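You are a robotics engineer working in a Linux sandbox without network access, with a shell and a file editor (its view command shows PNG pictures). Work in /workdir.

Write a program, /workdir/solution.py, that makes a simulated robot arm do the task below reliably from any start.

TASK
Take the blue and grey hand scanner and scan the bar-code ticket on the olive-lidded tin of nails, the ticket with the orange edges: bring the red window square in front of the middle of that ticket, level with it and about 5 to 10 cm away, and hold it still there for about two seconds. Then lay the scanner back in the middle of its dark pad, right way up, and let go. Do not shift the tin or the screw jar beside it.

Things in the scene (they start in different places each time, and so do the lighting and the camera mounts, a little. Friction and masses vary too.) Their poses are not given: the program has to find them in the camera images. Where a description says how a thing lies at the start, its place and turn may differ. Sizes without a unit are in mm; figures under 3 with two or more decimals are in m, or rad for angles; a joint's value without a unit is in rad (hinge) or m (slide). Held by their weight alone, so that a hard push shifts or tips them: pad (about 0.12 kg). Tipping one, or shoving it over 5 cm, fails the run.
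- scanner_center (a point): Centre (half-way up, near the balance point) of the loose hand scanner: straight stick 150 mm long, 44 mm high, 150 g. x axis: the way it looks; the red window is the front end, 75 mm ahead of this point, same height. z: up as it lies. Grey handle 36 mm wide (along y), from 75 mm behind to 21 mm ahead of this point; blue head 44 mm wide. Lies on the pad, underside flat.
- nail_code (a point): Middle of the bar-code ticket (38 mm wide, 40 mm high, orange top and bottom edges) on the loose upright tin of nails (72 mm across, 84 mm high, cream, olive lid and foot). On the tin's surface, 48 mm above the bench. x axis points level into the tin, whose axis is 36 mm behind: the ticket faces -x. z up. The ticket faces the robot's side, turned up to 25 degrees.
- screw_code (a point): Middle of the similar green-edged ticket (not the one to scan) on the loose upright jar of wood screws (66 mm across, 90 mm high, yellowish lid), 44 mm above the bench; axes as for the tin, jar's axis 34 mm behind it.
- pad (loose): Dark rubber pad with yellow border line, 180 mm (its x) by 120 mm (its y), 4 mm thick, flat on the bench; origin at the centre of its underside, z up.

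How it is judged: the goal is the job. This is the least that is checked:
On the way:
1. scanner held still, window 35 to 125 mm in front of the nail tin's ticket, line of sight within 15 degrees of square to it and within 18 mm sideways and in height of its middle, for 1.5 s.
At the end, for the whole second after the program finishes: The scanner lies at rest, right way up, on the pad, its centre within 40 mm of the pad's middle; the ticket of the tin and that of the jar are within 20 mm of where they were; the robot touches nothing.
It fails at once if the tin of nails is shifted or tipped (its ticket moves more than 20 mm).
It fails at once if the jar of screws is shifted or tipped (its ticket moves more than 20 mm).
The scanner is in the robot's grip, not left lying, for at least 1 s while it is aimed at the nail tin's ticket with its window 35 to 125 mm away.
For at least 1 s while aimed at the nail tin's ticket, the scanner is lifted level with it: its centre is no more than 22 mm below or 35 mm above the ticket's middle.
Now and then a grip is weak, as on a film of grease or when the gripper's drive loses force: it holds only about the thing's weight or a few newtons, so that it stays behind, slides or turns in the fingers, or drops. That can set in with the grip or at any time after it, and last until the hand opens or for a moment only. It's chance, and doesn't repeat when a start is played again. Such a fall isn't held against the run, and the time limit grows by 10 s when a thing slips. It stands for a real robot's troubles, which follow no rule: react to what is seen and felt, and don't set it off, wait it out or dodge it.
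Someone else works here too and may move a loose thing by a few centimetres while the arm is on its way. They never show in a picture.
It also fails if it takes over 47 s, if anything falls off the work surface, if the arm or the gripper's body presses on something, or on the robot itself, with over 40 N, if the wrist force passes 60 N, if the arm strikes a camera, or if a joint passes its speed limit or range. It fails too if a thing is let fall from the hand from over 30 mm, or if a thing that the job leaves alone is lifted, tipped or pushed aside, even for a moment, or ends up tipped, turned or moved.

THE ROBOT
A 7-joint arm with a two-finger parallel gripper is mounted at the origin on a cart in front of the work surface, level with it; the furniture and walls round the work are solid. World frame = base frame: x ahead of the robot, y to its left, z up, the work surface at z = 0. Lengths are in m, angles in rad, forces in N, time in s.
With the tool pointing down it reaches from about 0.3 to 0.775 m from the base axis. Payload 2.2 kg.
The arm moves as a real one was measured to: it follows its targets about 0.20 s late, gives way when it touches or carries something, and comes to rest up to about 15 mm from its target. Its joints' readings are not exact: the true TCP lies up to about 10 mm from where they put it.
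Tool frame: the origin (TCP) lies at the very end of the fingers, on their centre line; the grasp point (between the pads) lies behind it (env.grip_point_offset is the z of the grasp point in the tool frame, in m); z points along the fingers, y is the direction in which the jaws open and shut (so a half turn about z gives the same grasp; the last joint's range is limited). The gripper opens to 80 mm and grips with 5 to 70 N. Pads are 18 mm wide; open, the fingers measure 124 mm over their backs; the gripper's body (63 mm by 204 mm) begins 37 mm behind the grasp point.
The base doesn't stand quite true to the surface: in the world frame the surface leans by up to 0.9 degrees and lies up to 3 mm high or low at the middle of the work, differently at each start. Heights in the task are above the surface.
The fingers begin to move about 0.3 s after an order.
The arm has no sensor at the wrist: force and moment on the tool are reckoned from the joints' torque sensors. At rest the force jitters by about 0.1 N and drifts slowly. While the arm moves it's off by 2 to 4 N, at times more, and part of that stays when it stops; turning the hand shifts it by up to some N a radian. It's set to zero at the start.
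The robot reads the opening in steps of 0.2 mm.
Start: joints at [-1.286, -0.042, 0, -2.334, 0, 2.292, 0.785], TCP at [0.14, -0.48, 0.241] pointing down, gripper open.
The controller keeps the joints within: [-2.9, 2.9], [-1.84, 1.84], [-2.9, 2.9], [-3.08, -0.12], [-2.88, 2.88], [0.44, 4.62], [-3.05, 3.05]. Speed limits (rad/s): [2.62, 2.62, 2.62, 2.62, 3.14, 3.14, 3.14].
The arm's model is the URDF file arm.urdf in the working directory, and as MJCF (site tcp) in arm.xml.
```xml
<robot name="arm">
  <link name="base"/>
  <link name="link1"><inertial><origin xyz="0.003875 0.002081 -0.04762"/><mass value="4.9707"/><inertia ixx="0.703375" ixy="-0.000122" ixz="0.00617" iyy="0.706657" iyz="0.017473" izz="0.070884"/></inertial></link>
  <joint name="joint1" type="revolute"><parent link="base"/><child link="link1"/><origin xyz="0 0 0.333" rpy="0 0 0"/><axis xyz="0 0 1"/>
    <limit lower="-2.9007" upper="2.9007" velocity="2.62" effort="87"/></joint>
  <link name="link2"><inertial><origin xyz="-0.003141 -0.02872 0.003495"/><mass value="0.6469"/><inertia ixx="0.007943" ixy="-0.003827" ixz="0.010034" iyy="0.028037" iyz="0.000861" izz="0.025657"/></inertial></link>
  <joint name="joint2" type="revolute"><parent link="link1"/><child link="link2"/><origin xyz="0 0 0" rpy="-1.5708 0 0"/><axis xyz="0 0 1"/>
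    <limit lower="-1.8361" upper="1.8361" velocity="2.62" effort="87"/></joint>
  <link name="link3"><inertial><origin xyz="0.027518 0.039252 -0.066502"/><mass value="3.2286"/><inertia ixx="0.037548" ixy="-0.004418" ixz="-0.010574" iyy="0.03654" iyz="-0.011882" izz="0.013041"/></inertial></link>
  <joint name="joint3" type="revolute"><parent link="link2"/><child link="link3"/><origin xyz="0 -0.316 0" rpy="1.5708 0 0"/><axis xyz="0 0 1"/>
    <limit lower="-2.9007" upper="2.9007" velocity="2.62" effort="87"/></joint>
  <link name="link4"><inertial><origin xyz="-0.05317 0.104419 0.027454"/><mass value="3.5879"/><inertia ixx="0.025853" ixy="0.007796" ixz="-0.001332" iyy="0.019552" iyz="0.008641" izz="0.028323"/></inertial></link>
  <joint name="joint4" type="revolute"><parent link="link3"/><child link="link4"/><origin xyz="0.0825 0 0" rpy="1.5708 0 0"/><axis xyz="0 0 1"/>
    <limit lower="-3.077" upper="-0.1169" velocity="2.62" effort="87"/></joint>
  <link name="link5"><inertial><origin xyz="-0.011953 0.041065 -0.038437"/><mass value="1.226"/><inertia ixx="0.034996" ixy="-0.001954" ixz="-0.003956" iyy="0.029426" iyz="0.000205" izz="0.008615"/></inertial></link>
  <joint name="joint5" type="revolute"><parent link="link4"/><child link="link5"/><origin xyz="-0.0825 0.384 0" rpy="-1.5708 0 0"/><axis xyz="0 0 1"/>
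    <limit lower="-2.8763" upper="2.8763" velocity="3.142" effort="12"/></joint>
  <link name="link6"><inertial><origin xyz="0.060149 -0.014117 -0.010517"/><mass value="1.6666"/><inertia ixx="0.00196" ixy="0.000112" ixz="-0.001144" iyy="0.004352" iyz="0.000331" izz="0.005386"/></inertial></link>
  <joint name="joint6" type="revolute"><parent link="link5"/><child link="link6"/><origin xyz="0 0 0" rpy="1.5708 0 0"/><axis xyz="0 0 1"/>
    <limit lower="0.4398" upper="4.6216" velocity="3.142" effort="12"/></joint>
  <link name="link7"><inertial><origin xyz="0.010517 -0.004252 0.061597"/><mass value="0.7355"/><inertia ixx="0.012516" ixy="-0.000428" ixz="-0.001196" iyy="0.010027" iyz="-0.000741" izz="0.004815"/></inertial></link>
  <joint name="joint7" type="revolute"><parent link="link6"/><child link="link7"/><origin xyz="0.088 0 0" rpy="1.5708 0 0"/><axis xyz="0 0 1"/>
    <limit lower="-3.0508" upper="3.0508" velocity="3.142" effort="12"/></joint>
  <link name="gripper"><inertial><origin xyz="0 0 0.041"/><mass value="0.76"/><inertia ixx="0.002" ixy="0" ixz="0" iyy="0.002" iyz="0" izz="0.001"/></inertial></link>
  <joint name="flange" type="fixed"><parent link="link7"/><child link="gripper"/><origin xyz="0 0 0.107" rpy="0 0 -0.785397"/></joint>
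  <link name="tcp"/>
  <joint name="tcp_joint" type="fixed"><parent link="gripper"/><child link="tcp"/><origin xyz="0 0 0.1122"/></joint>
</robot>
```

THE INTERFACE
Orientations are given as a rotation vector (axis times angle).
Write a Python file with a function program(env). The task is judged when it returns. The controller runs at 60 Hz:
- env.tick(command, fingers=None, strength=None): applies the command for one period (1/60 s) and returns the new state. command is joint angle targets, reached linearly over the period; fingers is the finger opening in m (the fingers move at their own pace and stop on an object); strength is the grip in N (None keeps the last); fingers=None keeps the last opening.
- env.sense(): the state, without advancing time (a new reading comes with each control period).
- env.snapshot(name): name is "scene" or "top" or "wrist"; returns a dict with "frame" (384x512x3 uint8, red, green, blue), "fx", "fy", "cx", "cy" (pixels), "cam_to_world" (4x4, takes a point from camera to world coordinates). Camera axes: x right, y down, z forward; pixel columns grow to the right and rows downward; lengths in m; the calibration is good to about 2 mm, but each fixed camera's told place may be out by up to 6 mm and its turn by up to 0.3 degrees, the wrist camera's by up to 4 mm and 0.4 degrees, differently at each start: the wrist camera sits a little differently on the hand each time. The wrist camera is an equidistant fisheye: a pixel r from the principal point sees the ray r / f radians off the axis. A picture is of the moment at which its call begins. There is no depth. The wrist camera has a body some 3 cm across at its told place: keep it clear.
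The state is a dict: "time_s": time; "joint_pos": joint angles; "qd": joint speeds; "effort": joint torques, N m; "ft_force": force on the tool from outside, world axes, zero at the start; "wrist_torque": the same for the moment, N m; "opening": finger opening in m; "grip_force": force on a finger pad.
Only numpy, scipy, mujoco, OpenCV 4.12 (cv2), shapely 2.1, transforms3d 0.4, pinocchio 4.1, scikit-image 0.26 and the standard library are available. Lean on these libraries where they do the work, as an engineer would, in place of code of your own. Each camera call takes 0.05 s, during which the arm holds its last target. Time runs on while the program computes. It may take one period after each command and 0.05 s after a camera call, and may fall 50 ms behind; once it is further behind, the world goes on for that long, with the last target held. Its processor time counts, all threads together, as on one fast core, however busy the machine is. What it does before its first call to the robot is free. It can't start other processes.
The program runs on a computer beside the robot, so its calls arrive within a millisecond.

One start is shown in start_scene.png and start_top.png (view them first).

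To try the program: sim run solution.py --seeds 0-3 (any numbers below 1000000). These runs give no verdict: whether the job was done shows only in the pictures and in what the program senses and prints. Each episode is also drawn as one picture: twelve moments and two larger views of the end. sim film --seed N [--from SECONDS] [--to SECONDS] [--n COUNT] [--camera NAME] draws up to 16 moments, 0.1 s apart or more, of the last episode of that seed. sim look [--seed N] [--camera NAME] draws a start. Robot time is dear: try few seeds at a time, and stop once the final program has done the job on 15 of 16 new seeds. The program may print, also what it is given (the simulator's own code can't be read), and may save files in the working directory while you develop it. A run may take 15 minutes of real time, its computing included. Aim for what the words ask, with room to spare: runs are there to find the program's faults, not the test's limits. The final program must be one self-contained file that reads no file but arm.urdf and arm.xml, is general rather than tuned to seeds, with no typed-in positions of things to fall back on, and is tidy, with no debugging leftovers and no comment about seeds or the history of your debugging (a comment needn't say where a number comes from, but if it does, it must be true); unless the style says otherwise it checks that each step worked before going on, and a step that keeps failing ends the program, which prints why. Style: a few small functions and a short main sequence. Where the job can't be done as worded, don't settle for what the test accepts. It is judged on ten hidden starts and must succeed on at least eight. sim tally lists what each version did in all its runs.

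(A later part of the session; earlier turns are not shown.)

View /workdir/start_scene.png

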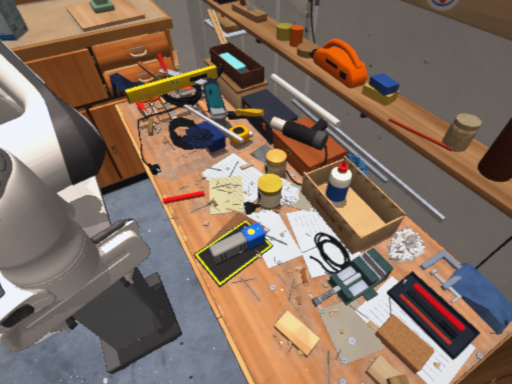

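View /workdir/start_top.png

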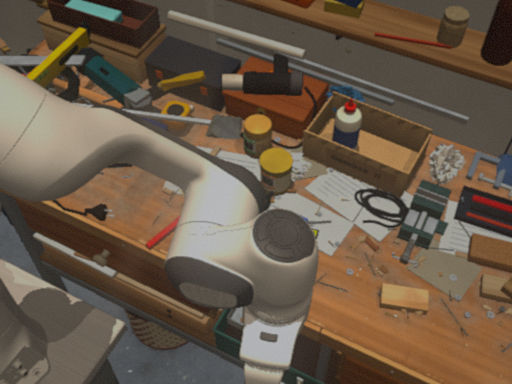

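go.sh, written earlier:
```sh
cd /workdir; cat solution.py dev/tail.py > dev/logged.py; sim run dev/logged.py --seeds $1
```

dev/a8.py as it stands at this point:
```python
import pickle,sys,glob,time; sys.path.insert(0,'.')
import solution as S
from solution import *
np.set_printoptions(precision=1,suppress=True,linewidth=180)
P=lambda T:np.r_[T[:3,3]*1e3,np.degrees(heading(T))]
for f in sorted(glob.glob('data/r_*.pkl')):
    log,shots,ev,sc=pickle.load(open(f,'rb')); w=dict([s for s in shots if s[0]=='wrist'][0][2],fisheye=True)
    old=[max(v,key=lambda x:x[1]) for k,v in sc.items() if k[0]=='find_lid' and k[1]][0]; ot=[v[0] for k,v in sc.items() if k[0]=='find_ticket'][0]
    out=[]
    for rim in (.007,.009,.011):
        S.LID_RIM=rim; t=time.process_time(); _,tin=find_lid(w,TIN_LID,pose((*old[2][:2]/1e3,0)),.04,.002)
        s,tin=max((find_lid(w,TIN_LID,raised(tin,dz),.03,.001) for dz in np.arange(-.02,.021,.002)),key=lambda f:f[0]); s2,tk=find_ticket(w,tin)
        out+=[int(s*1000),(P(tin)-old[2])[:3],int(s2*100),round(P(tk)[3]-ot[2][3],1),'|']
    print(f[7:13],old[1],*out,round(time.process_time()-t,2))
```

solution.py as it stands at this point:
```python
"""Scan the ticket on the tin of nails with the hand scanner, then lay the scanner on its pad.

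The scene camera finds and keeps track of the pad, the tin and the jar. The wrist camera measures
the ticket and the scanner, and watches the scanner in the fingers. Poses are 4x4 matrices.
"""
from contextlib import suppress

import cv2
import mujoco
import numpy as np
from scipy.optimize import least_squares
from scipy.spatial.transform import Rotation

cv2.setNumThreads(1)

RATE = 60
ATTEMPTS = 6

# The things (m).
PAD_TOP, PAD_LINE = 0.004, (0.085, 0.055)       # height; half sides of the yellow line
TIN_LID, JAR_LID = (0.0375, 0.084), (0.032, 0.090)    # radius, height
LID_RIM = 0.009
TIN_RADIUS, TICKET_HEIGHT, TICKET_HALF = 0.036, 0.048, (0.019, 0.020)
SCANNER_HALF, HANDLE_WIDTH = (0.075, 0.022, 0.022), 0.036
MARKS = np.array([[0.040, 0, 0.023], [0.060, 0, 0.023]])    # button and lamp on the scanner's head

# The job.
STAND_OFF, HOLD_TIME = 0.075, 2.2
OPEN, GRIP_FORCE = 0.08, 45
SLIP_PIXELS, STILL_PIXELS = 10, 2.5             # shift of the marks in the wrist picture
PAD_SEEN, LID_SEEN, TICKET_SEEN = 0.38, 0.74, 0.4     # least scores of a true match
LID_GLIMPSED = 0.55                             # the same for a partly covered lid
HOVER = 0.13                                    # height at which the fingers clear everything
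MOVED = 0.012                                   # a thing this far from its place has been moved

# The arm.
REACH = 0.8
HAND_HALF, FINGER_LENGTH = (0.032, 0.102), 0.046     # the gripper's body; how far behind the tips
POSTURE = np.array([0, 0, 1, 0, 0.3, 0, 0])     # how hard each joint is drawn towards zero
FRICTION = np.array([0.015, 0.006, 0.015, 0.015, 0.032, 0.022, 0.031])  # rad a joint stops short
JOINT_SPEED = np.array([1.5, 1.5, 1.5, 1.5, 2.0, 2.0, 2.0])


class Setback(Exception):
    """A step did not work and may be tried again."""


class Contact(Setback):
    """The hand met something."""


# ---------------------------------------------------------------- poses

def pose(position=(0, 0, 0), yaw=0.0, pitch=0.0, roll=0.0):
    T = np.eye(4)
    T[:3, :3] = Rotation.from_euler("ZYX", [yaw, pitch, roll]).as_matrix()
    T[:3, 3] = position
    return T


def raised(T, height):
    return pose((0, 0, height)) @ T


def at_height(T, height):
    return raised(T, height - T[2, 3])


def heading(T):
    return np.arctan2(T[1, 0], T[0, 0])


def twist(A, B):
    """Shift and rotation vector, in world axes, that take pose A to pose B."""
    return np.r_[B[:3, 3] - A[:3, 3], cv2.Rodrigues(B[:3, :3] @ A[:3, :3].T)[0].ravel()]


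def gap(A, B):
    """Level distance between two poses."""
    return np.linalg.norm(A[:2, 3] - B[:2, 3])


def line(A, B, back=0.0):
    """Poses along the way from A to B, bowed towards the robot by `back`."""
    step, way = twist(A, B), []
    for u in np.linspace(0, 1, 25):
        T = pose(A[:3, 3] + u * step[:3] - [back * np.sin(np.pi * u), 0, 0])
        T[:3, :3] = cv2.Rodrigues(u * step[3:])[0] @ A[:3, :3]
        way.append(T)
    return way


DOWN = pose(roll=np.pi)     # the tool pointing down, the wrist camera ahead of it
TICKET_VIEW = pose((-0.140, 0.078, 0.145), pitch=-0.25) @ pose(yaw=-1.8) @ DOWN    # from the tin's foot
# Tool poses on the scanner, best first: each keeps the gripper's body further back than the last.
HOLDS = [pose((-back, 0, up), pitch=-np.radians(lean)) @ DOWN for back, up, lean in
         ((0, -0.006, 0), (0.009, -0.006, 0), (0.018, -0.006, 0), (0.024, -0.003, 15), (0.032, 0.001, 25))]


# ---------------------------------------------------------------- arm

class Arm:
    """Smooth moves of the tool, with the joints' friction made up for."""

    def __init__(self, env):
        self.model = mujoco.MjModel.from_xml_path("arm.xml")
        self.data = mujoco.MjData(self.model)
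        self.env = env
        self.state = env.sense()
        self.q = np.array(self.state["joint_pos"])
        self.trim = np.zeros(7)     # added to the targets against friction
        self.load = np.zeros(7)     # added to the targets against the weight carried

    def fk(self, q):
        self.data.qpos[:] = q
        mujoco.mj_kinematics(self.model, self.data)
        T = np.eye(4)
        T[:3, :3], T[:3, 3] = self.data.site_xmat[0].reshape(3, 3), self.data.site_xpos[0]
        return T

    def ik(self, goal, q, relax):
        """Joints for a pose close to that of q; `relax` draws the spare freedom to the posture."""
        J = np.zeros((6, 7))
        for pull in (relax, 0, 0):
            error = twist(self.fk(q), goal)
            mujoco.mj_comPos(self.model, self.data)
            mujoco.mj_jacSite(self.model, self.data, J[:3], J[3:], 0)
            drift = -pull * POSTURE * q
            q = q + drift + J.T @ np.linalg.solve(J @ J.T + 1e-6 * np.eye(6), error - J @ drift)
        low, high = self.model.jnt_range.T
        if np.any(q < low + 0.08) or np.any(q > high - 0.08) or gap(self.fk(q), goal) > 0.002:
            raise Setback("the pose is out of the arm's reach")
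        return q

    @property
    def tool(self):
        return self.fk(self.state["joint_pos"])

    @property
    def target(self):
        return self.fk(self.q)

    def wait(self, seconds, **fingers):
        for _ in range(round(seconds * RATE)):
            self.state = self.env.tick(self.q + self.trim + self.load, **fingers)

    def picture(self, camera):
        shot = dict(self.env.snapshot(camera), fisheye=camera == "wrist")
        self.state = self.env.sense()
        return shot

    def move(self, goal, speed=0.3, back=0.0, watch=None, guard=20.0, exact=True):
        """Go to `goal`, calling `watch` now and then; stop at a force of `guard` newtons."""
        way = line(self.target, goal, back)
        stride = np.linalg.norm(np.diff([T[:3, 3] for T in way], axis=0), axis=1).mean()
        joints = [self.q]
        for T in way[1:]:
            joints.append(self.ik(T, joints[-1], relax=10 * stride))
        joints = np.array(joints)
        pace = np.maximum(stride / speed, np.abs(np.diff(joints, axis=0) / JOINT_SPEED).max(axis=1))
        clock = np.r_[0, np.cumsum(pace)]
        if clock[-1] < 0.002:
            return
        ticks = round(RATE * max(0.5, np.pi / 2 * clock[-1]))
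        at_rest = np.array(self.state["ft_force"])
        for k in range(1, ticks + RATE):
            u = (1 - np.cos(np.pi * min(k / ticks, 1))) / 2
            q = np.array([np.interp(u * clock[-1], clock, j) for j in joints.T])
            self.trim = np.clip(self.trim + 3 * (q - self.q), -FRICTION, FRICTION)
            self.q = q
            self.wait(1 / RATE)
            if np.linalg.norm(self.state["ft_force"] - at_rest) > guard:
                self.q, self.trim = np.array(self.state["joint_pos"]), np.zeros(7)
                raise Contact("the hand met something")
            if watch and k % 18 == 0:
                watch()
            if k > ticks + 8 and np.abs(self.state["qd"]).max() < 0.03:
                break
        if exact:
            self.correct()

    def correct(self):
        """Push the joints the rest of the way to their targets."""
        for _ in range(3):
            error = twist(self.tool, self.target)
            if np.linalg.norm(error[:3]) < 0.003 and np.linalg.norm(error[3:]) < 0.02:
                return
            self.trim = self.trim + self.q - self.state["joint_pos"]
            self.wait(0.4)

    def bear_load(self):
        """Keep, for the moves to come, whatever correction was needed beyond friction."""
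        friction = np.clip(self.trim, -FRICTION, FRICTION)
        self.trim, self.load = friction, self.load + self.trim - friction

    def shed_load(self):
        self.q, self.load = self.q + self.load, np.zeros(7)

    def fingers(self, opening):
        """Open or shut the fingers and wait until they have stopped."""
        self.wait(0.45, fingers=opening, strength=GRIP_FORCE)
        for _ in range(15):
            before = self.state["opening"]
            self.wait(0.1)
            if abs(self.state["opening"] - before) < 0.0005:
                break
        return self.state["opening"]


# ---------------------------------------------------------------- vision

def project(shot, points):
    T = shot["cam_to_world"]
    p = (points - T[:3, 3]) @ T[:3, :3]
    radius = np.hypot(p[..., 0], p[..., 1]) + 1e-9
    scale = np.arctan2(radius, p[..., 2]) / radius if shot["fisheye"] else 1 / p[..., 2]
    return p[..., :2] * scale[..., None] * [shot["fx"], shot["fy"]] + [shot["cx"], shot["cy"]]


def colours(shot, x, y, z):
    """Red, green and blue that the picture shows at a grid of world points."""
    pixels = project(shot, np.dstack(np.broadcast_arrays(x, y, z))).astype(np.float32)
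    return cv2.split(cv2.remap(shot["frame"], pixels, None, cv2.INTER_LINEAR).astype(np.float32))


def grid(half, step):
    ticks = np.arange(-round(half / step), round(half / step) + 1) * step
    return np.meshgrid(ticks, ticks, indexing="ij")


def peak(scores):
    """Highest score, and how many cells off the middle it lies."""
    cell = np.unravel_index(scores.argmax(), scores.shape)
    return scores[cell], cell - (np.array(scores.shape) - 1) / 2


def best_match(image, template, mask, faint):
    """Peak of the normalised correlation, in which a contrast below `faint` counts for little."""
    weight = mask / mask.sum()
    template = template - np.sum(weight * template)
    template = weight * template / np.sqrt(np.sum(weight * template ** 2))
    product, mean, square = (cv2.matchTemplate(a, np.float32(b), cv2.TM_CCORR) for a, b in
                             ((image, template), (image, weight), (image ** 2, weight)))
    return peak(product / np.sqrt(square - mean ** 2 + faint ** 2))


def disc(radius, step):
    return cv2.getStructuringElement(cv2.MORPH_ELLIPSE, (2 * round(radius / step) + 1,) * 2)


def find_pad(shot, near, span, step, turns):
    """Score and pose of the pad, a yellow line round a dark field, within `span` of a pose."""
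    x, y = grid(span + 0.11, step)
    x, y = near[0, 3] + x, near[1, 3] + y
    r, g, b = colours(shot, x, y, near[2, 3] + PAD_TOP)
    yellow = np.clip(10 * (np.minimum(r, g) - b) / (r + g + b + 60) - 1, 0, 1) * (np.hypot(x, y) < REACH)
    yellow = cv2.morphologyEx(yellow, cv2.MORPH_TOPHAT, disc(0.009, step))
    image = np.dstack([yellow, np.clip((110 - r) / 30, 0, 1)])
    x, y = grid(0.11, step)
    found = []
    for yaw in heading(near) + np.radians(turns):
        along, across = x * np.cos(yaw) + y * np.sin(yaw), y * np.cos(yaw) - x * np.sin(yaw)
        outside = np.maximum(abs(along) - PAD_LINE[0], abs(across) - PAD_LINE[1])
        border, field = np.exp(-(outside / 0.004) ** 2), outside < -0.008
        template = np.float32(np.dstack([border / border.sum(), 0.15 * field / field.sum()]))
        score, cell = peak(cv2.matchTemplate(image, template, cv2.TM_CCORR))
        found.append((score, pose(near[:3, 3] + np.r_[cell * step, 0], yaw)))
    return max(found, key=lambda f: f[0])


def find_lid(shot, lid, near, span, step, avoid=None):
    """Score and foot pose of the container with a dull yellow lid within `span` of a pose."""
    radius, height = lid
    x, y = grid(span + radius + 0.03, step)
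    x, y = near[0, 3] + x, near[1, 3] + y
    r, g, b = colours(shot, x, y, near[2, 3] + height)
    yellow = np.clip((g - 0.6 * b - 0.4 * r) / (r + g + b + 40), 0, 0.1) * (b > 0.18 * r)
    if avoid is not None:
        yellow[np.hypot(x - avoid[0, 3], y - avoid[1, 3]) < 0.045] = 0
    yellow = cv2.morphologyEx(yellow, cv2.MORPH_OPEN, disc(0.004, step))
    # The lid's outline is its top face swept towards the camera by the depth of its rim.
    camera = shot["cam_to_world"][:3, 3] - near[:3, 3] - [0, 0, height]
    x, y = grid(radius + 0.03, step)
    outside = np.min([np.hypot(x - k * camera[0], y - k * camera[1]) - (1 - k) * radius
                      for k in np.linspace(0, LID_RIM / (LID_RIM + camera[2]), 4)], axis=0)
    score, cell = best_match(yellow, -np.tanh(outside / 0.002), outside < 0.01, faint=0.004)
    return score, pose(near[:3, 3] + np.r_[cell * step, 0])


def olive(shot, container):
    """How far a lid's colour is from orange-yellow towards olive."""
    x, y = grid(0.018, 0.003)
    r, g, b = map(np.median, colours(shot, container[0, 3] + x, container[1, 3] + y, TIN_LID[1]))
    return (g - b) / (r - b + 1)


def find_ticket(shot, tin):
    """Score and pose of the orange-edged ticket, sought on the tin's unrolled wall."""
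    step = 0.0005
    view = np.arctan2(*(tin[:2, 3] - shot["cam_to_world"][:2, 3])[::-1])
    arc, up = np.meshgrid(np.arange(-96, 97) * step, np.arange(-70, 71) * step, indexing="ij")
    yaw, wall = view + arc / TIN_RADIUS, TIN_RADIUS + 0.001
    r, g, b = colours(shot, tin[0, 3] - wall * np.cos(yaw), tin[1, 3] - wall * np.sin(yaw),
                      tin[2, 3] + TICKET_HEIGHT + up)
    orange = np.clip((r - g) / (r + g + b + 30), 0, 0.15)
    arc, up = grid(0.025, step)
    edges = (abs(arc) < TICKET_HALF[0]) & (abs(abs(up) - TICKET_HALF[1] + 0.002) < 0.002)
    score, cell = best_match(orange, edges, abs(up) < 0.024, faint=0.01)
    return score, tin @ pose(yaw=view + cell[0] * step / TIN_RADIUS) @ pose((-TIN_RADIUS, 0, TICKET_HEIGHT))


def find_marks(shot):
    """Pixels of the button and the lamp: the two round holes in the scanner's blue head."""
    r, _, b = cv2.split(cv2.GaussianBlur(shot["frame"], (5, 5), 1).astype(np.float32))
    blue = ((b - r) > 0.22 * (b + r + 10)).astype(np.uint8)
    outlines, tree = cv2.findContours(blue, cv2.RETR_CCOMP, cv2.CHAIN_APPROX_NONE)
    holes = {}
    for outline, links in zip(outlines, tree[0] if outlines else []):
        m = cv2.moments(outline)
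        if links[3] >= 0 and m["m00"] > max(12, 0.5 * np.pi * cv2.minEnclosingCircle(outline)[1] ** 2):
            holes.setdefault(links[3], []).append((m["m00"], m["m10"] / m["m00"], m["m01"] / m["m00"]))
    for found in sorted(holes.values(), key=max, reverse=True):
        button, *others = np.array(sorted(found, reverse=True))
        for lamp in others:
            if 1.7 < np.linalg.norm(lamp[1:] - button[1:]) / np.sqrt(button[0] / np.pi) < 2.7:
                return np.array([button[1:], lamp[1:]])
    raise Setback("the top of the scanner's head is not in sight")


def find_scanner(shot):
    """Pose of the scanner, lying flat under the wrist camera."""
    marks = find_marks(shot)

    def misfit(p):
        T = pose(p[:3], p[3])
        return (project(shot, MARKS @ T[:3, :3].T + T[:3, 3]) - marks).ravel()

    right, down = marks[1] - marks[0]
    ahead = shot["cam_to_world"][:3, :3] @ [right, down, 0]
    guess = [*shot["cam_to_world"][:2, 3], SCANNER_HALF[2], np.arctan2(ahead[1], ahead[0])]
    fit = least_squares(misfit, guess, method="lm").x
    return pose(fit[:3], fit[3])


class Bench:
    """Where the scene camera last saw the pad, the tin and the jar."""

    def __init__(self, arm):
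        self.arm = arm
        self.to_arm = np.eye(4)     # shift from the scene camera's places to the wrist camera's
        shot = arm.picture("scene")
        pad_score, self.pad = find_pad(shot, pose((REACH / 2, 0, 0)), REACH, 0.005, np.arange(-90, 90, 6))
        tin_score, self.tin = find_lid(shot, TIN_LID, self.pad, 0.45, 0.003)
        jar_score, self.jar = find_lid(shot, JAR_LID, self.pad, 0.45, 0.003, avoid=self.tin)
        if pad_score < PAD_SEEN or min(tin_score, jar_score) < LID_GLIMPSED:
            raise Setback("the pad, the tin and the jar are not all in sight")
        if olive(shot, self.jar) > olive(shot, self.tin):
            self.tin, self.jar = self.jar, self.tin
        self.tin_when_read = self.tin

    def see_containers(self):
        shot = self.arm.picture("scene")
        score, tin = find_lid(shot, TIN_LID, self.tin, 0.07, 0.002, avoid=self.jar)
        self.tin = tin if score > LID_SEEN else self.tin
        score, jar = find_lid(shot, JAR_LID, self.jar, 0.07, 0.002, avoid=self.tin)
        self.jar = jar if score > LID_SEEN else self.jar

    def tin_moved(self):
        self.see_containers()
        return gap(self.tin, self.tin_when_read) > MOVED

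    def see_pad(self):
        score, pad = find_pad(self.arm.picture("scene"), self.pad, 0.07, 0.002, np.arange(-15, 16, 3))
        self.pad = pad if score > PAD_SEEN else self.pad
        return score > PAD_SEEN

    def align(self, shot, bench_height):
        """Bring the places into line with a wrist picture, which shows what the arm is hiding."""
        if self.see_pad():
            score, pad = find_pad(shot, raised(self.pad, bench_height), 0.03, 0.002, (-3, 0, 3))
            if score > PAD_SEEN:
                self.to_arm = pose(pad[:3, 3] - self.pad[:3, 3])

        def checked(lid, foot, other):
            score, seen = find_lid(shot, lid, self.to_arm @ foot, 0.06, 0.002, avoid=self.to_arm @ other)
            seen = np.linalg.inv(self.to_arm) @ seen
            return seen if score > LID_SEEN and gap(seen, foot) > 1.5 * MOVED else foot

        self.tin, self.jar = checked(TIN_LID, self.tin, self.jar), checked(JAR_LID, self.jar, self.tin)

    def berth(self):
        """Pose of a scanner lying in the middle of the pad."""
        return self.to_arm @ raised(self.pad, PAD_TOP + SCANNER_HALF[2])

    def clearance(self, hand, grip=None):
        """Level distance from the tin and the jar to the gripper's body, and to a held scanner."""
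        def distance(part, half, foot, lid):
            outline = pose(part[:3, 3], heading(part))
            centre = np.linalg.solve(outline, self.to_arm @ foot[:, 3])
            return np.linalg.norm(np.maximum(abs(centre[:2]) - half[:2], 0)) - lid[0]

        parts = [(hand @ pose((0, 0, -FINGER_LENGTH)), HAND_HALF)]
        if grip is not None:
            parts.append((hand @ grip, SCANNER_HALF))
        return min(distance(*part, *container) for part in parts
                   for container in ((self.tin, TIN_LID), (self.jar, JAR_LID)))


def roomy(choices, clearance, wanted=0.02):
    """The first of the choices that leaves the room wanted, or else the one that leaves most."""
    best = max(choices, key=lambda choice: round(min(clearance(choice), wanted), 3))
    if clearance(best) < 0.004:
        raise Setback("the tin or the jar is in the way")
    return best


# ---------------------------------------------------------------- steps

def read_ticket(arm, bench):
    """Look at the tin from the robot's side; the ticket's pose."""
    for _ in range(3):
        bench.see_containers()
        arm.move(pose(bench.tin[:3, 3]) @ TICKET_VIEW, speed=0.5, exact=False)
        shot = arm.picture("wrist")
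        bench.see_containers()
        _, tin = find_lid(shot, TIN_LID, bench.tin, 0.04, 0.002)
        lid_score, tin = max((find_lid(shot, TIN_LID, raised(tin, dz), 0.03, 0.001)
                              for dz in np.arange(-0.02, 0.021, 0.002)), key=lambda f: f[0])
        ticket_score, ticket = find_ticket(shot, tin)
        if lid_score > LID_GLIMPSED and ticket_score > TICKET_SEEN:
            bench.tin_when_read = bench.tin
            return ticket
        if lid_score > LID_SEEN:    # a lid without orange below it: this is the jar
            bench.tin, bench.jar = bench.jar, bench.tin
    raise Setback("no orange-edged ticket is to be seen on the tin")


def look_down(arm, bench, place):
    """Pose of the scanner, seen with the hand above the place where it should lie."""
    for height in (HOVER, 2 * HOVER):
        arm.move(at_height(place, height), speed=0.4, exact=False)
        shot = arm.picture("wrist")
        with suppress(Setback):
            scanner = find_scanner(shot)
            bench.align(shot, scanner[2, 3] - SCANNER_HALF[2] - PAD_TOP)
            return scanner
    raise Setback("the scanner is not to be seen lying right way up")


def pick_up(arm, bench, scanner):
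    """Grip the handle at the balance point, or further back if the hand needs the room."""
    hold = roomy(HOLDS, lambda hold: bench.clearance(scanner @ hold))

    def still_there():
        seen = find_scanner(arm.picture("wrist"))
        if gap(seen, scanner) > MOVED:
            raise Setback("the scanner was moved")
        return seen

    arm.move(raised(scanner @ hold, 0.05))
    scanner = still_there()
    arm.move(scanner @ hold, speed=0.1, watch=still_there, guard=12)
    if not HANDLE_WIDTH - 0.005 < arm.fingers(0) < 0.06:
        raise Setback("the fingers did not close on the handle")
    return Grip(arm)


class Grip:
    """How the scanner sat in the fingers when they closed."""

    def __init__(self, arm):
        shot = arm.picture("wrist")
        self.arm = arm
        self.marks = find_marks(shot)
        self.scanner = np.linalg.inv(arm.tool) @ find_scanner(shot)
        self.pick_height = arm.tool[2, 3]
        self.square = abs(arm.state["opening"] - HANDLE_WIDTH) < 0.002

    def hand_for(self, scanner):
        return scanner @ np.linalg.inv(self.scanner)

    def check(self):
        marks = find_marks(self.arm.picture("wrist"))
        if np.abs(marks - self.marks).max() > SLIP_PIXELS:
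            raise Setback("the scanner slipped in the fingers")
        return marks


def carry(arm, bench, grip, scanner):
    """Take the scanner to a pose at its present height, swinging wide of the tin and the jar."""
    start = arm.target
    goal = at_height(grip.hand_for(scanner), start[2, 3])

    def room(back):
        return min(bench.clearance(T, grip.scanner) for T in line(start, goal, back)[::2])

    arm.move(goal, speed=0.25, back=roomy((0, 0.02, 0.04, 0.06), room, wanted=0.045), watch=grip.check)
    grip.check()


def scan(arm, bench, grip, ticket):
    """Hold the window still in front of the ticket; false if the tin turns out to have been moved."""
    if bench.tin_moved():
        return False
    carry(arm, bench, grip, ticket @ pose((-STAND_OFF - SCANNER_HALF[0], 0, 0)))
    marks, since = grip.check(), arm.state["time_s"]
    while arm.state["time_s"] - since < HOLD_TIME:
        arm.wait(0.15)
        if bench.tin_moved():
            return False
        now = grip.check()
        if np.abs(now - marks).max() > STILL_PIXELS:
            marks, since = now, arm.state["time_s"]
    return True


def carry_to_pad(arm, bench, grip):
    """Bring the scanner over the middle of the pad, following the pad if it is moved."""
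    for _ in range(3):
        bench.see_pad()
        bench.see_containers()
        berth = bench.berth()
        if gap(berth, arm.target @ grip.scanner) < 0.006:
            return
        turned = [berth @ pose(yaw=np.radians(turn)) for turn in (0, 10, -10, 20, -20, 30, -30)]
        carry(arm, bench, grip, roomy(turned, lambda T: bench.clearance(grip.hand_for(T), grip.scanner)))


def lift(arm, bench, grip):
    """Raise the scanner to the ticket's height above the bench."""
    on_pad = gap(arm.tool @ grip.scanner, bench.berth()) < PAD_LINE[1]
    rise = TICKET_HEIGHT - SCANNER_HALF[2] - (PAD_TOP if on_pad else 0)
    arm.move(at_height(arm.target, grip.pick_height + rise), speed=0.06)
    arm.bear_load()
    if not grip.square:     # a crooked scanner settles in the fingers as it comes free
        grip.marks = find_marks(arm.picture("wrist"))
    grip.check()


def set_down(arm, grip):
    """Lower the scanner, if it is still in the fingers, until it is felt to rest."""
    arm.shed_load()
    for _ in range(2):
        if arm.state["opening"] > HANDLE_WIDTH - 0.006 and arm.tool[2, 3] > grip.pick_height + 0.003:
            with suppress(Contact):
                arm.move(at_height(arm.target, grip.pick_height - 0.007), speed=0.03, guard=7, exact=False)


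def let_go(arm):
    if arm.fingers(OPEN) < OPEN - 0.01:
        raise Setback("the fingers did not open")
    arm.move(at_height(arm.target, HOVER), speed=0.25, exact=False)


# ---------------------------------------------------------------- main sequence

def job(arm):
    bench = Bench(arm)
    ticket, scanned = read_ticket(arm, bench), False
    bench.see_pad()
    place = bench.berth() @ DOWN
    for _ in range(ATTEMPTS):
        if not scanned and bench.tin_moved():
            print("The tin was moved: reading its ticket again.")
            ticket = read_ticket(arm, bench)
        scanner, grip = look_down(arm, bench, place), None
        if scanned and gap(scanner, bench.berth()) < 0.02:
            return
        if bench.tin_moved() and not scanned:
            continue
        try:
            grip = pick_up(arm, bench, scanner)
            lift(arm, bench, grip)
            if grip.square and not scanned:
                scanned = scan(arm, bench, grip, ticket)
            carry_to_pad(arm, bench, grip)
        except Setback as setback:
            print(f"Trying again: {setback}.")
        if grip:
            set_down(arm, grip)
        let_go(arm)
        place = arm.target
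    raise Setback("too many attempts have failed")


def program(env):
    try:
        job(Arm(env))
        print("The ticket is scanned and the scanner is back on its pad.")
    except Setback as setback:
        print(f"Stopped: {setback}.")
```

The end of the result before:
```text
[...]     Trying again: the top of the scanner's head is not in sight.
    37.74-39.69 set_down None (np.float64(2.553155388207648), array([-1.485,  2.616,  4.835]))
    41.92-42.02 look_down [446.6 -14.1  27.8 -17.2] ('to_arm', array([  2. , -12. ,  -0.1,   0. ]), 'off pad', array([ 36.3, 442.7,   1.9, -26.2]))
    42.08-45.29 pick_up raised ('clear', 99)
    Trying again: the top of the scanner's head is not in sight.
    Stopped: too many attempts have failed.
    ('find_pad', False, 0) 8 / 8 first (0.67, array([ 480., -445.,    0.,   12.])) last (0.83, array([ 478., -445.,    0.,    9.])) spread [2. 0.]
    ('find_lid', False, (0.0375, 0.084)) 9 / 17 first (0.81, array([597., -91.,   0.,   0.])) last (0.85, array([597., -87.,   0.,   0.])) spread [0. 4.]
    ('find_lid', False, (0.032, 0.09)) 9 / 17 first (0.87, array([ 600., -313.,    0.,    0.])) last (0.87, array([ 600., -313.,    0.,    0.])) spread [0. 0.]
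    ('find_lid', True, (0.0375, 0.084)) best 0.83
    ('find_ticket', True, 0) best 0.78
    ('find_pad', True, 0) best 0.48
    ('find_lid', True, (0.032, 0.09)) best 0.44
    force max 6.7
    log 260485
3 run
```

```bash
cd /workdir; cat > dev/v5.py <<'E'
import pickle,sys; sys.path.insert(0,'.')
from solution import *
log,shots,ev,sc=pickle.load(open('data/r_260485.pkl','rb')); ims=[]
for n,s,d in shots[:]:
    if n=='wrist':
        try: find_marks(d)
        except Setback:
            f=cv2.GaussianBlur(d['frame'],(5,5),1).astype(np.float32); r,g,b=cv2.split(f); v=(b-r)/(b+r+10)
            print(s['time_s']); ims.append(np.vstack([d['frame'],np.dstack([np.uint8(np.clip(v*500,0,255))]*2+[np.uint8(v>.22)*255])]))
print(f[150,290],f[300,330])
cv2.imwrite('pics/m.png',np.hstack([ims[i] for i in (1,4,5)])[...,::-1])
E
python3 dev/v5.py
```

View /workdir/pics/m.png

```text
2.625
8.4417
11.9083
15.325
24.375
37.6417
45.2417
[ 74. 123. 216.] [90. 85. 85.]
```

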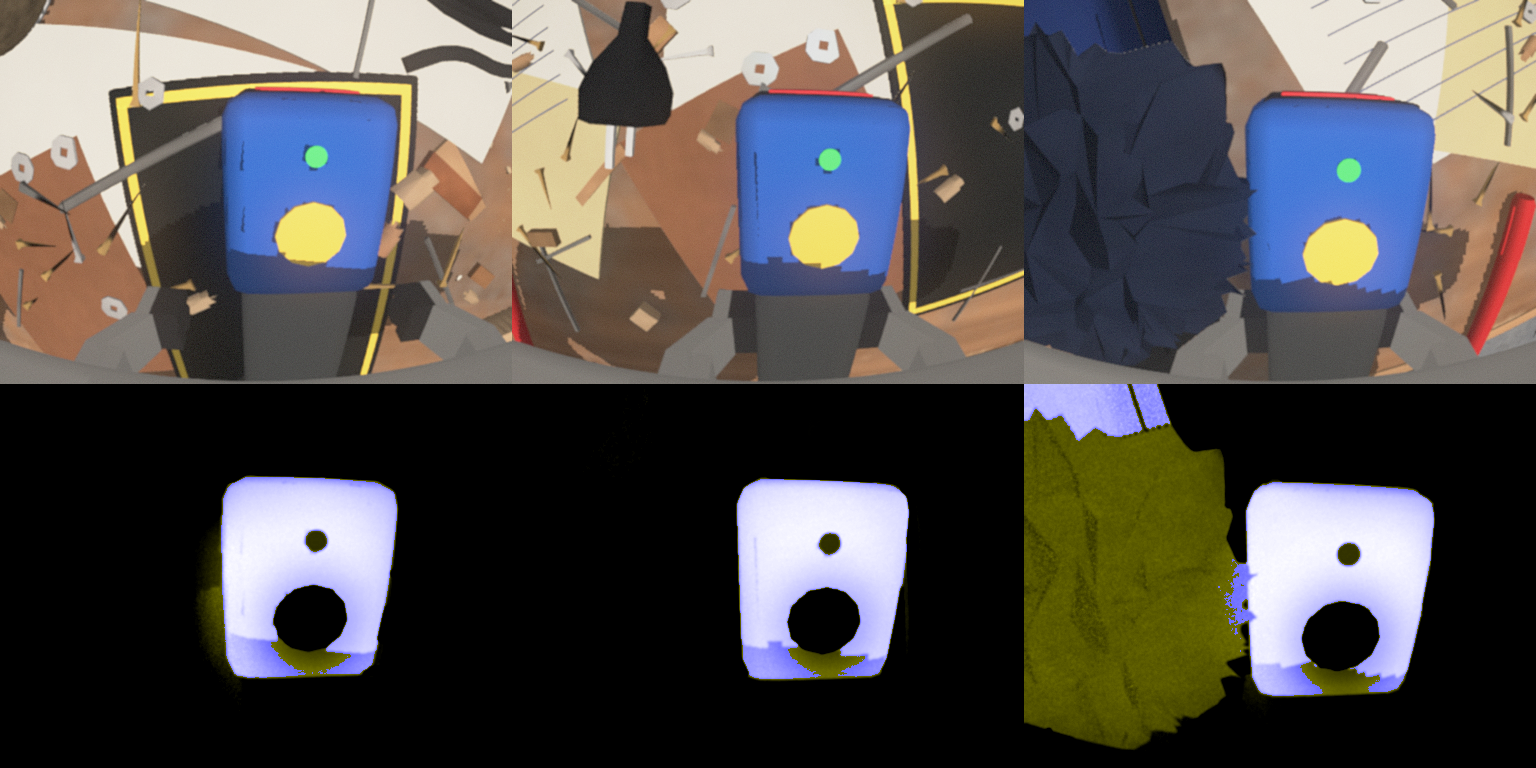

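```bash
cd /workdir; cp solution.py dev/old.py; python3 - <<'E'
s=open('solution.py').read()
a=s.index("def find_marks"); b=s.index("def find_scanner")
s=s[:a]+'''def round_spots(mask):
    """Radius and centre of the round patches in a mask, largest first."""
    spots = []
    for outline in cv2.findContours(np.uint8(mask), cv2.RETR_LIST, cv2.CHAIN_APPROX_NONE)[0]:
        if len(outline) >= 8:
            m = cv2.moments(outline)
            if m["m00"] > 0.5 * np.pi * cv2.minEnclosingCircle(outline)[1] ** 2:
                spots.append((np.sqrt(m["m00"] / np.pi), np.array([m["m10"], m["m01"]]) / m["m00"]))
    return sorted(spots, key=lambda spot: -spot[0])


def find_marks(shot):
    """Pixels of the yellow button and the green lamp on the scanner's blue head."""
    r, g, b = cv2.split(cv2.GaussianBlur(shot["frame"], (5, 5), 0.8).astype(np.float32))
    lamps = round_spots(g > 1.1 * np.maximum(r, b) + 5)
    for radius, button in round_spots(np.minimum(r, g) > 1.15 * b + 5):
        for _, lamp in lamps:
            column, row = np.round(0.35 * button + 0.65 * lamp).astype(int)
            if 1.7 < np.linalg.norm(lamp - button) / radius < 3 and b[row, column] > 1.2 * r[row, column]:
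                return np.array([button, lamp])
    raise Setback("the top of the scanner's head is not in sight")


'''+s[b:]
open('solution.py','w').write(s)
E
cat > dev/a12.py <<'E'
import pickle,sys,glob,time; sys.path[:0]=['.','dev']
import solution as N, old as O, numpy as np
np.set_printoptions(precision=1,suppress=True,linewidth=180)
def tr(M,d):
    try: return M.find_marks(d),M.find_scanner(d)
    except M.Setback: return None
for f in sorted(glob.glob('data/r_*.pkl')):
    log,shots,ev,sc=pickle.load(open(f,'rb')); D=[]; miss=[]; far=[]
    for n,s,d in shots:
        if n!='wrist': continue
        d=dict(d,fisheye=True); t=time.process_time(); a=tr(N,d); t=time.process_time()-t; b=tr(O,d)
        if a is None: miss.append((round(s['time_s'],1),b is None))
        elif b is not None: D.append([np.abs(a[0]-b[0]).max(),*(a[1]-b[1])[:3,3]*1e3,np.degrees(N.heading(a[1])-N.heading(b[1]))])
        if a is not None and d['cam_to_world'][2,3]>.2:
            sm=dict(d,frame=N.cv2.resize(d['frame'],None,fx=.55,fy=.55,interpolation=N.cv2.INTER_AREA)); far.append(int(tr(N,sm) is not None))
    print(f[7:13],len(D),np.abs(D).max(0) if D else '',miss,far,round(t,3))
E
python3 dev/a12.py
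```

```text
239944 24 [246.8  62.1  86.6  50.8  86.7] [(2.1, True)] [1, 1] 0.07
250081 26 [0.3 0.2 0.3 1.4 0.4] [(2.4, True)] [1, 1] 0.16
251071 32 [238.7  59.9  75.5  47.   74. ] [(2.7, True)] [1, 1] 0.097
251231 37 [210.9  64.7  56.7  40.1  74.1] [(2.7, True)] [1, 1, 1] 0.043
252268 24 [0.4 0.3 0.1 1.4 0.2] [(2.4, True)] [1, 1] 0.372
252796 37 [232.5  98.3  80.1  43.2 130.7] [(2.5, True)] [1, 1] 0.531
255706 35 [176.7  38.2  57.   71.7  45.9] [(2.2, True)] [1, 1, 1, 1, 1, 1] 0.035
260485 36 [231.6  41.4  68.9  45.7  63.9] [(2.6, True)] [1, 1, 1, 1, 1, 1] 0.008
264616 29 [207.4   2.3  57.   63.2  47.9] [(2.1, True)] [1, 1] 0.2
265507 30 [229.2  70.8  64.4  44.7  82.9] [(2.7, True)] [1, 1] 0.183
270940 32 [239.5  39.2  77.8  49.   68.7] [(2.6, True)] [1, 1] 0.057
278457 35 [234.6  33.5  80.2  48.3  75. ] [(2.7, True)] [1, 1] 0.008
```

```bash
cd /workdir; python3 - <<'E'
s=open('solution.py').read()
a=s.index("def round_spots"); b=s.index("def find_scanner")
s=s[:a]+'''def round_spots(mask):
    """Radius and centre of each round patch in a mask, largest first."""
    _, _, stats, centres = cv2.connectedComponentsWithStats(np.uint8(mask))
    area, side = stats[:, cv2.CC_STAT_AREA], stats[:, 2:4].max(axis=1)
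    spots = np.flatnonzero((area > 8) & (area > 0.45 * side ** 2))
    return [(np.sqrt(area[i] / np.pi), centres[i]) for i in spots[np.argsort(-area[spots])] if i > 0]


def find_marks(shot):
    """Pixels of the yellow button and the green lamp on the scanner's blue head."""
    r, g, b = cv2.split(cv2.GaussianBlur(shot["frame"], (5, 5), 1).astype(np.float32))
    lamps = round_spots(g > 1.1 * np.maximum(r, b) + 10)[:10]
    for radius, button in round_spots(np.minimum(r, g) > 1.15 * b + 10)[:40]:
        for size, lamp in lamps:
            column, row = np.round(0.35 * button + 0.65 * lamp).astype(int)
            if (0.18 < size / radius < 0.45 and 1.8 < np.linalg.norm(lamp - button) / radius < 3
                    and b[row, column] > 1.2 * r[row, column] + 5):
                return np.array([button, lamp])
    raise Setback("the top of the scanner's head is not in sight")


'''+s[b:]
open('solution.py','w').write(s)
E
python3 dev/a12.py
```

```text
239944 24 [0.4 0.3 0.3 2.1 0.4] [(2.1, True)] [1, 1] 0.01
250081 26 [0.3 0.2 0.2 1.2 0.2] [(2.4, True)] [1, 1] 0.006
251071 32 [0.2 0.1 0.1 0.7 0.1] [(2.7, True)] [1, 1] 0.006
251231 37 [145.7  43.1  40.3  39.6  58.6] [(2.7, True)] [1, 1, 1] 0.006
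252268 24 [0.3 0.2 0.1 1.2 0.1] [(2.4, True)] [1, 1] 0.006
252796 37 [0.2 0.1 0.3 0.5 0.4] [(2.5, True)] [1, 1] 0.006
255706 35 [0.3 0.3 0.4 1.  0.4] [(2.2, True)] [1, 1, 0, 1, 1, 0] 0.005
260485 36 [154.8  70.3  55.6  23.6  84.9] [(2.6, True)] [1, 1, 1, 1, 1, 1] 0.006
264616 29 [0.2 0.1 0.2 0.8 0.2] [(2.1, True)] [1, 0] 0.006
265507 30 [154.8  60.1  65.9  29.3  79.8] [(2.7, True)] [1, 1] 0.006
270940 32 [143.3  50.1  70.1  29.   90.6] [(2.6, True)] [1, 1] 0.007
278457 35 [0.2 0.2 0.2 0.8 0.2] [(2.7, True)] [1, 1] 0.006
```

```bash
cd /workdir; python3 - <<'E'
s=open('solution.py').read()
a=s.index("    for radius, button in round_spots"); b=s.index("    raise Setback(\"the top of")
s=s[:a]+'''    turns = np.linspace(0, 2 * np.pi, 24, endpoint=False)
    for radius, button in round_spots(np.minimum(r, g) > 1.15 * b + 10)[:40]:
        ring = button + 1.35 * radius * np.c_[np.cos(turns), np.sin(turns)]
        if np.mean(cv2.remap(b - 1.1 * r, np.float32([ring]), None, cv2.INTER_NEAREST) > 0) > 0.75:
            for size, lamp in lamps:
                if 0.15 < size / radius < 0.45 and 1.8 < np.linalg.norm(lamp - button) / radius < 3:
                    return np.array([button, lamp])
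'''+s[b:]
s=s.replace("(area > 8)","(area > 4)").replace("(HOVER, 2 * HOVER)","(HOVER, 1.7 * HOVER)")
open('solution.py','w').write(s)
E
python3 dev/a12.py
```

```text
239944 24 [0.4 0.3 0.3 2.1 0.4] [(2.1, True)] [1, 1] 0.012
250081 26 [0.3 0.2 0.2 1.2 0.2] [(2.4, True)] [1, 1] 0.007
251071 32 [0.2 0.1 0.1 0.7 0.1] [(2.7, True)] [1, 1] 0.006
251231 37 [0.2 0.1 0.1 0.6 0.1] [(2.7, True)] [1, 1, 1] 0.008
252268 24 [0.3 0.2 0.1 1.2 0.1] [(2.4, True)] [1, 1] 0.006
252796 37 [0.2 0.1 0.3 0.5 0.4] [(2.5, True)] [1, 1] 0.006
255706 35 [0.3 0.3 0.4 1.  0.4] [(2.2, True)] [1, 1, 1, 1, 1, 1] 0.006
260485 36 [ 8.8  2.3  1.5 10.1  1.8] [(2.6, True)] [1, 1, 1, 1, 1, 1] 0.007
264616 29 [0.2 0.1 0.2 0.8 0.2] [(2.1, True)] [1, 1] 0.007
265507 30 [0.3 0.3 0.3 1.5 0.3] [(2.7, True)] [1, 1] 0.007
270940 32 [0.3 0.2 0.2 1.4 0.3] [(2.6, True)] [1, 1] 0.006
278457 35 [0.2 0.2 0.2 0.8 0.2] [(2.7, True)] [1, 1] 0.008
```

```bash
cd /workdir; sh dev/go.sh 104,200,201,202,203,204 | grep -v "True, (0.032\|force max"
```

```text
seed 104: ran (28.2 s, 0.55 s of it while the program computed)
  peaks (forces smoothed over 0.04 s; joint_speed as a share of its limit): {'wrist_N': 2.58, 'joint_speed': 0.67}
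     0.35- 2.85 read_ticket [577.8 -67.6  50.  -18.4] 
     2.95- 5.53 look_down [ 489.7 -457.5   29.     7.5] ('to_arm', array([  0., -10.,   3.,   0.]), 'off pad', array([11.1, -4.3,  0. , -1.5]))
     5.58- 9.92 pick_up (array([-2.2, -2. , -4.8,  0. ]), 0.035717) ('clear', 62)
     9.92-11.17 lift None 
    11.17-17.48 scan True (array([-150.9,    0.4,    2.5,   -0. ]), 'rise', 18, 26, 24)
    17.53-22.10 carry_to_pad None ('', 'rise', 21, 37, 22)
    22.10-24.47 set_down None (np.float64(1.0060202632808657), array([-1.194,  1.086,  3.174]))
    26.70-26.80 look_down [ 481.7 -460.9   28.9    9.8] ('to_arm', array([  0. , -10. ,   2.9,   0. ]), 'off pad', array([ 2.7, -6.4,  0. ,  0.8]))
    The ticket is scanned and the scanner is back on its pad.
    ('find_pad', False, 0) 6 / 6 first (0.67, array([ 480., -445.,    0.,   12.])) last (0.64, array([ 478., -445.,    0.,    9.])) spread [2. 0.]
    ('find_lid', False, (0.0375, 0.084)) 14 / 17 first (0.81, array([597., -91.,   0.,   0.])) last (0.85, array([597., -87.,   0.,   0.])) spread [0. 4.]
    ('find_lid', False, (0.032, 0.09)) 14 / 17 first (0.87, array([ 600., -313.,    0.,    0.])) last (0.87, array([ 600., -313.,    0.,    0.])) spread [0. 0.]
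    ('find_lid', True, (0.0375, 0.084)) best 0.83
    ('find_ticket', True, 0) best 0.81
    ('find_pad', True, 0) best 0.49
    log 260485
seed 200: ran (25.05 s, 0.52 s of it while the program computed)
  peaks (forces smoothed over 0.04 s; joint_speed as a share of its limit): {'wrist_N': 3.16, 'joint_speed': 0.65}
     0.38- 2.69 read_ticket [ 584.9 -135.8   56.   -13.2] 
     2.79- 4.79 look_down [ 513.8 -400.8   31.1  -26.3] ('to_arm', array([  4. , -12. ,   5.1,   0. ]), 'off pad', array([ 9.5,  2.2,  0. , -8.3]))
     4.84- 9.18 pick_up (array([ 5.6, -1.6, -4.2,  0.6]), 0.035717) ('clear', 19)
     9.18-10.43 lift None 
    10.43-15.71 scan True (array([-149.7,    2.8,   -4.1,    0.2]), 'rise', 18, 24, 22)
    15.76-18.94 carry_to_pad None ('', 'rise', 22, 38, 23)
    18.94-21.34 set_down None (np.float64(1.253879044590525), array([-0.183,  0.571,  2.767]))
    23.56-23.66 look_down [ 506.4 -406.    30.8  -17.4] ('to_arm', array([  4. , -12. ,   4.8,   0. ]), 'off pad', array([ 4.1, -5. ,  0. ,  0.6]))
    The ticket is scanned and the scanner is back on its pad.
    ('find_pad', False, 0) 6 / 6 first (0.72, array([ 500., -390.,    0.,  -18.])) last (0.7, array([ 500., -388.,    0.,  -18.])) spread [0. 2.]
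    ('find_lid', False, (0.0375, 0.084)) 14 / 17 first (0.89, array([ 608., -138.,    0.,    0.])) last (0.93, array([ 608., -138.,    0.,    0.])) spread [0. 0.]
    ('find_lid', False, (0.032, 0.09)) 14 / 17 first (0.9, array([ 614., -273.,    0.,    0.])) last (0.91, array([ 614., -271.,    0.,    0.])) spread [0. 2.]
    ('find_lid', True, (0.0375, 0.084)) best 0.96
    ('find_ticket', True, 0) best 0.73
    ('find_pad', True, 0) best 0.57
    log 236055
seed 201: ran (25.07 s, 0.62 s of it while the program computed)
  peaks (forces smoothed over 0.04 s; joint_speed as a share of its limit): {'wrist_N': 3.51, 'joint_speed': 0.67}
     0.40- 2.82 read_ticket [ 636.1 -170.    52.     4.8] 
     2.92- 4.98 look_down [ 502.2 -441.1   22.6  -23.3] ('to_arm', array([  0. , -10. ,  -3.4,   0. ]), 'off pad', array([-15.4,   8.2,   0. ,  -8.3]))
     5.03- 9.20 pick_up (array([21.3, -2.1,  3.7,  0.5]), 0.035717) ('clear', 24)
     9.20-10.50 lift None 
    10.50-15.32 scan True (array([-149.1,    0.1,   -1.3,    0.1]), 'rise', 22, 26, 24)
    15.37-18.87 carry_to_pad None ('', 'rise', 21, 38, 22)
    18.87-21.33 set_down None (np.float64(0.7520216389002993), array([-0.626,  0.849,  2.124]))
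    23.55-23.65 look_down [ 515.2 -462.2   26.1  -14.9] ('to_arm', array([ 2. , -6. ,  0.1,  0. ]), 'off pad', array([  1.2, -11.2,   0. ,   0.1]))
    The ticket is scanned and the scanner is back on its pad.
    ('find_pad', False, 0) 6 / 6 first (0.66, array([ 515., -445.,    0.,  -12.])) last (0.62, array([ 515., -445.,    0.,  -15.])) spread [0. 2.]
    ('find_lid', False, (0.0375, 0.084)) 16 / 17 first (0.87, array([ 662., -166.,    0.,    0.])) last (0.92, array([ 662., -166.,    0.,    0.])) spread [0. 0.]
    ('find_lid', False, (0.032, 0.09)) 15 / 17 first (0.89, array([ 593., -310.,    0.,    0.])) last (0.9, array([ 593., -310.,    0.,    0.])) spread [0. 0.]
    ('find_lid', True, (0.0375, 0.084)) best 0.95
    ('find_ticket', True, 0) best 0.76
    ('find_pad', True, 0) best 0.57
    log 241426
seed 202: ran (22.75 s, 0.58 s of it while the program computed)
  peaks (forces smoothed over 0.04 s; joint_speed as a share of its limit): {'wrist_N': 3.72, 'joint_speed': 0.63}
     0.37- 2.58 read_ticket [ 609.5 -210.8   52.     9.3] 
     2.68- 4.78 look_down [ 424.6 -382.3   24.4   -6.3] ('to_arm', array([ 0. , -4. , -1.6,  0. ]), 'off pad', array([-4.4,  1.7,  0. , -6.3]))
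     4.83- 9.13 pick_up (array([-2.4, -2.6, -5.5,  0. ]), 0.035717) ('clear', 104)
     9.13-10.42 lift None 
    10.42-14.48 scan True (array([-151.5,   -1.3,   -4.2,   -0.3]), 'rise', 23, 26, 23)
    14.53-16.58 carry_to_pad None ('', 'rise', 23, 36, 23)
    16.58-18.98 set_down None (np.float64(1.5706537374958058), array([-2.206,  1.538,  2.273]))
    21.23-21.33 look_down [ 432.7 -392.    25.4    0.6] ('to_arm', array([ 0. , -2. , -0.6,  0. ]), 'off pad', array([ 3.7, -8. ,  0. ,  0.6]))
    The ticket is scanned and the scanner is back on its pad.
    ('find_pad', False, 0) 6 / 6 first (0.72, array([ 425., -380.,    0.,    0.])) last (0.66, array([ 429., -382.,    0.,    0.])) spread [4. 2.]
    ('find_lid', False, (0.0375, 0.084)) 17 / 17 first (0.93, array([ 626., -215.,    0.,    0.])) last (0.95, array([ 626., -215.,    0.,    0.])) spread [0. 0.]
    ('find_lid', False, (0.032, 0.09)) 17 / 17 first (0.87, array([ 602., -326.,    0.,    0.])) last (0.89, array([ 602., -326.,    0.,    0.])) spread [0. 0.]
    ('find_lid', True, (0.0375, 0.084)) best 0.96
    ('find_ticket', True, 0) best 0.81
    ('find_pad', True, 0) best 0.63
    log 253914
seed 203: ran (26.82 s, 0.56 s of it while the program computed)
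  peaks (forces smoothed over 0.04 s; joint_speed as a share of its limit): {'wrist_N': 2.3, 'joint_speed': 0.68}
     0.38- 2.89 read_ticket [588.  -86.8  58.  -13.2] 
     2.99- 5.54 look_down [ 515.1 -460.    29.8    9.4] ('to_arm', array([ -8. , -10. ,   3.8,   0. ]), 'off pad', array([10.5, -4.7,  0. ,  0.4]))
     5.59- 9.94 pick_up (array([-2.3, -0.5, -4.6,  0.5]), 0.035717) ('clear', 85)
     9.94-11.19 lift None 
    11.19-16.79 scan True (array([-149.9,   -0.1,   -7.8,    0.1]), 'rise', 19, 25, 22)
    16.84-20.77 carry_to_pad None ('', 'rise', 22, 37, 22)
    20.77-23.11 set_down None (np.float64(0.6187844263937509), array([0.37 , 0.985, 0.78 ]))
    25.34-25.44 look_down [ 507.3 -461.5   29.1   10.5] ('to_arm', array([ -8. , -10. ,   3.1,   0. ]), 'off pad', array([ 2.5, -5. ,  0. ,  1.5]))
    The ticket is scanned and the scanner is back on its pad.
    ('find_pad', False, 0) 6 / 6 first (0.67, array([ 510., -445.,    0.,   12.])) last (0.65, array([ 512., -447.,    0.,    9.])) spread [2. 2.]
    ('find_lid', False, (0.0375, 0.084)) 14 / 17 first (0.89, array([627., -97.,   0.,   0.])) last (0.92, array([627., -97.,   0.,   0.])) spread [0. 2.]
    ('find_lid', False, (0.032, 0.09)) 14 / 17 first (0.9, array([ 633., -277.,    0.,    0.])) last (0.91, array([ 635., -275.,    0.,    0.])) spread [2. 2.]
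    ('find_lid', True, (0.0375, 0.084)) best 0.67
    ('find_ticket', True, 0) best 0.59
    ('find_pad', True, 0) best 0.52
    log 267847
seed 204: ran (26.3 s, 0.58 s of it while the program computed)
  peaks (forces smoothed over 0.04 s; joint_speed as a share of its limit): {'wrist_N': 3.12, 'joint_speed': 0.68}
     0.40- 2.87 read_ticket [ 602.9 -100.9   62.   -12.9] 
     2.97- 5.13 look_down [ 458.  -396.2   28.9  -14.4] ('to_arm', array([ 2. , -6. ,  2.9,  0. ]), 'off pad', array([-9.8, -5.9,  0. ,  0.6]))
     5.18-10.18 pick_up (array([-2.2, -1.5, -5.7, -0.3]), 0.035717) ('clear', 51)
    10.18-11.43 lift None 
    11.43-16.80 scan True (array([-149. ,    2.3,  -11.1,    0. ]), 'rise', 20, 24, 23)
    16.85-20.22 carry_to_pad None ('', 'rise', 23, 38, 23)
    20.22-22.58 set_down None (np.float64(1.5079447064790252), array([-1.682,  1.515,  4.241]))
    24.82-24.92 look_down [ 472.4 -398.8   29.2  -14.9] ('to_arm', array([ 0. , -6. ,  3.2,  0. ]), 'off pad', array([ 4.8, -4.7,  0. ,  0.1]))
    The ticket is scanned and the scanner is back on its pad.
    ('find_pad', False, 0) 6 / 6 first (0.71, array([ 465., -385.,    0.,  -18.])) last (0.64, array([ 469., -387.,    0.,  -15.])) spread [4. 2.]
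    ('find_lid', False, (0.0375, 0.084)) 14 / 17 first (0.88, array([ 636., -112.,    0.,    0.])) last (0.93, array([ 636., -110.,    0.,    0.])) spread [0. 2.]
    ('find_lid', False, (0.032, 0.09)) 14 / 17 first (0.87, array([ 597., -283.,    0.,    0.])) last (0.89, array([ 597., -283.,    0.,    0.])) spread [0. 0.]
    ('find_lid', True, (0.0375, 0.084)) best 0.76
    ('find_ticket', True, 0) best 0.64
    ('find_pad', True, 0) best 0.57
    log 256406
6 run
```

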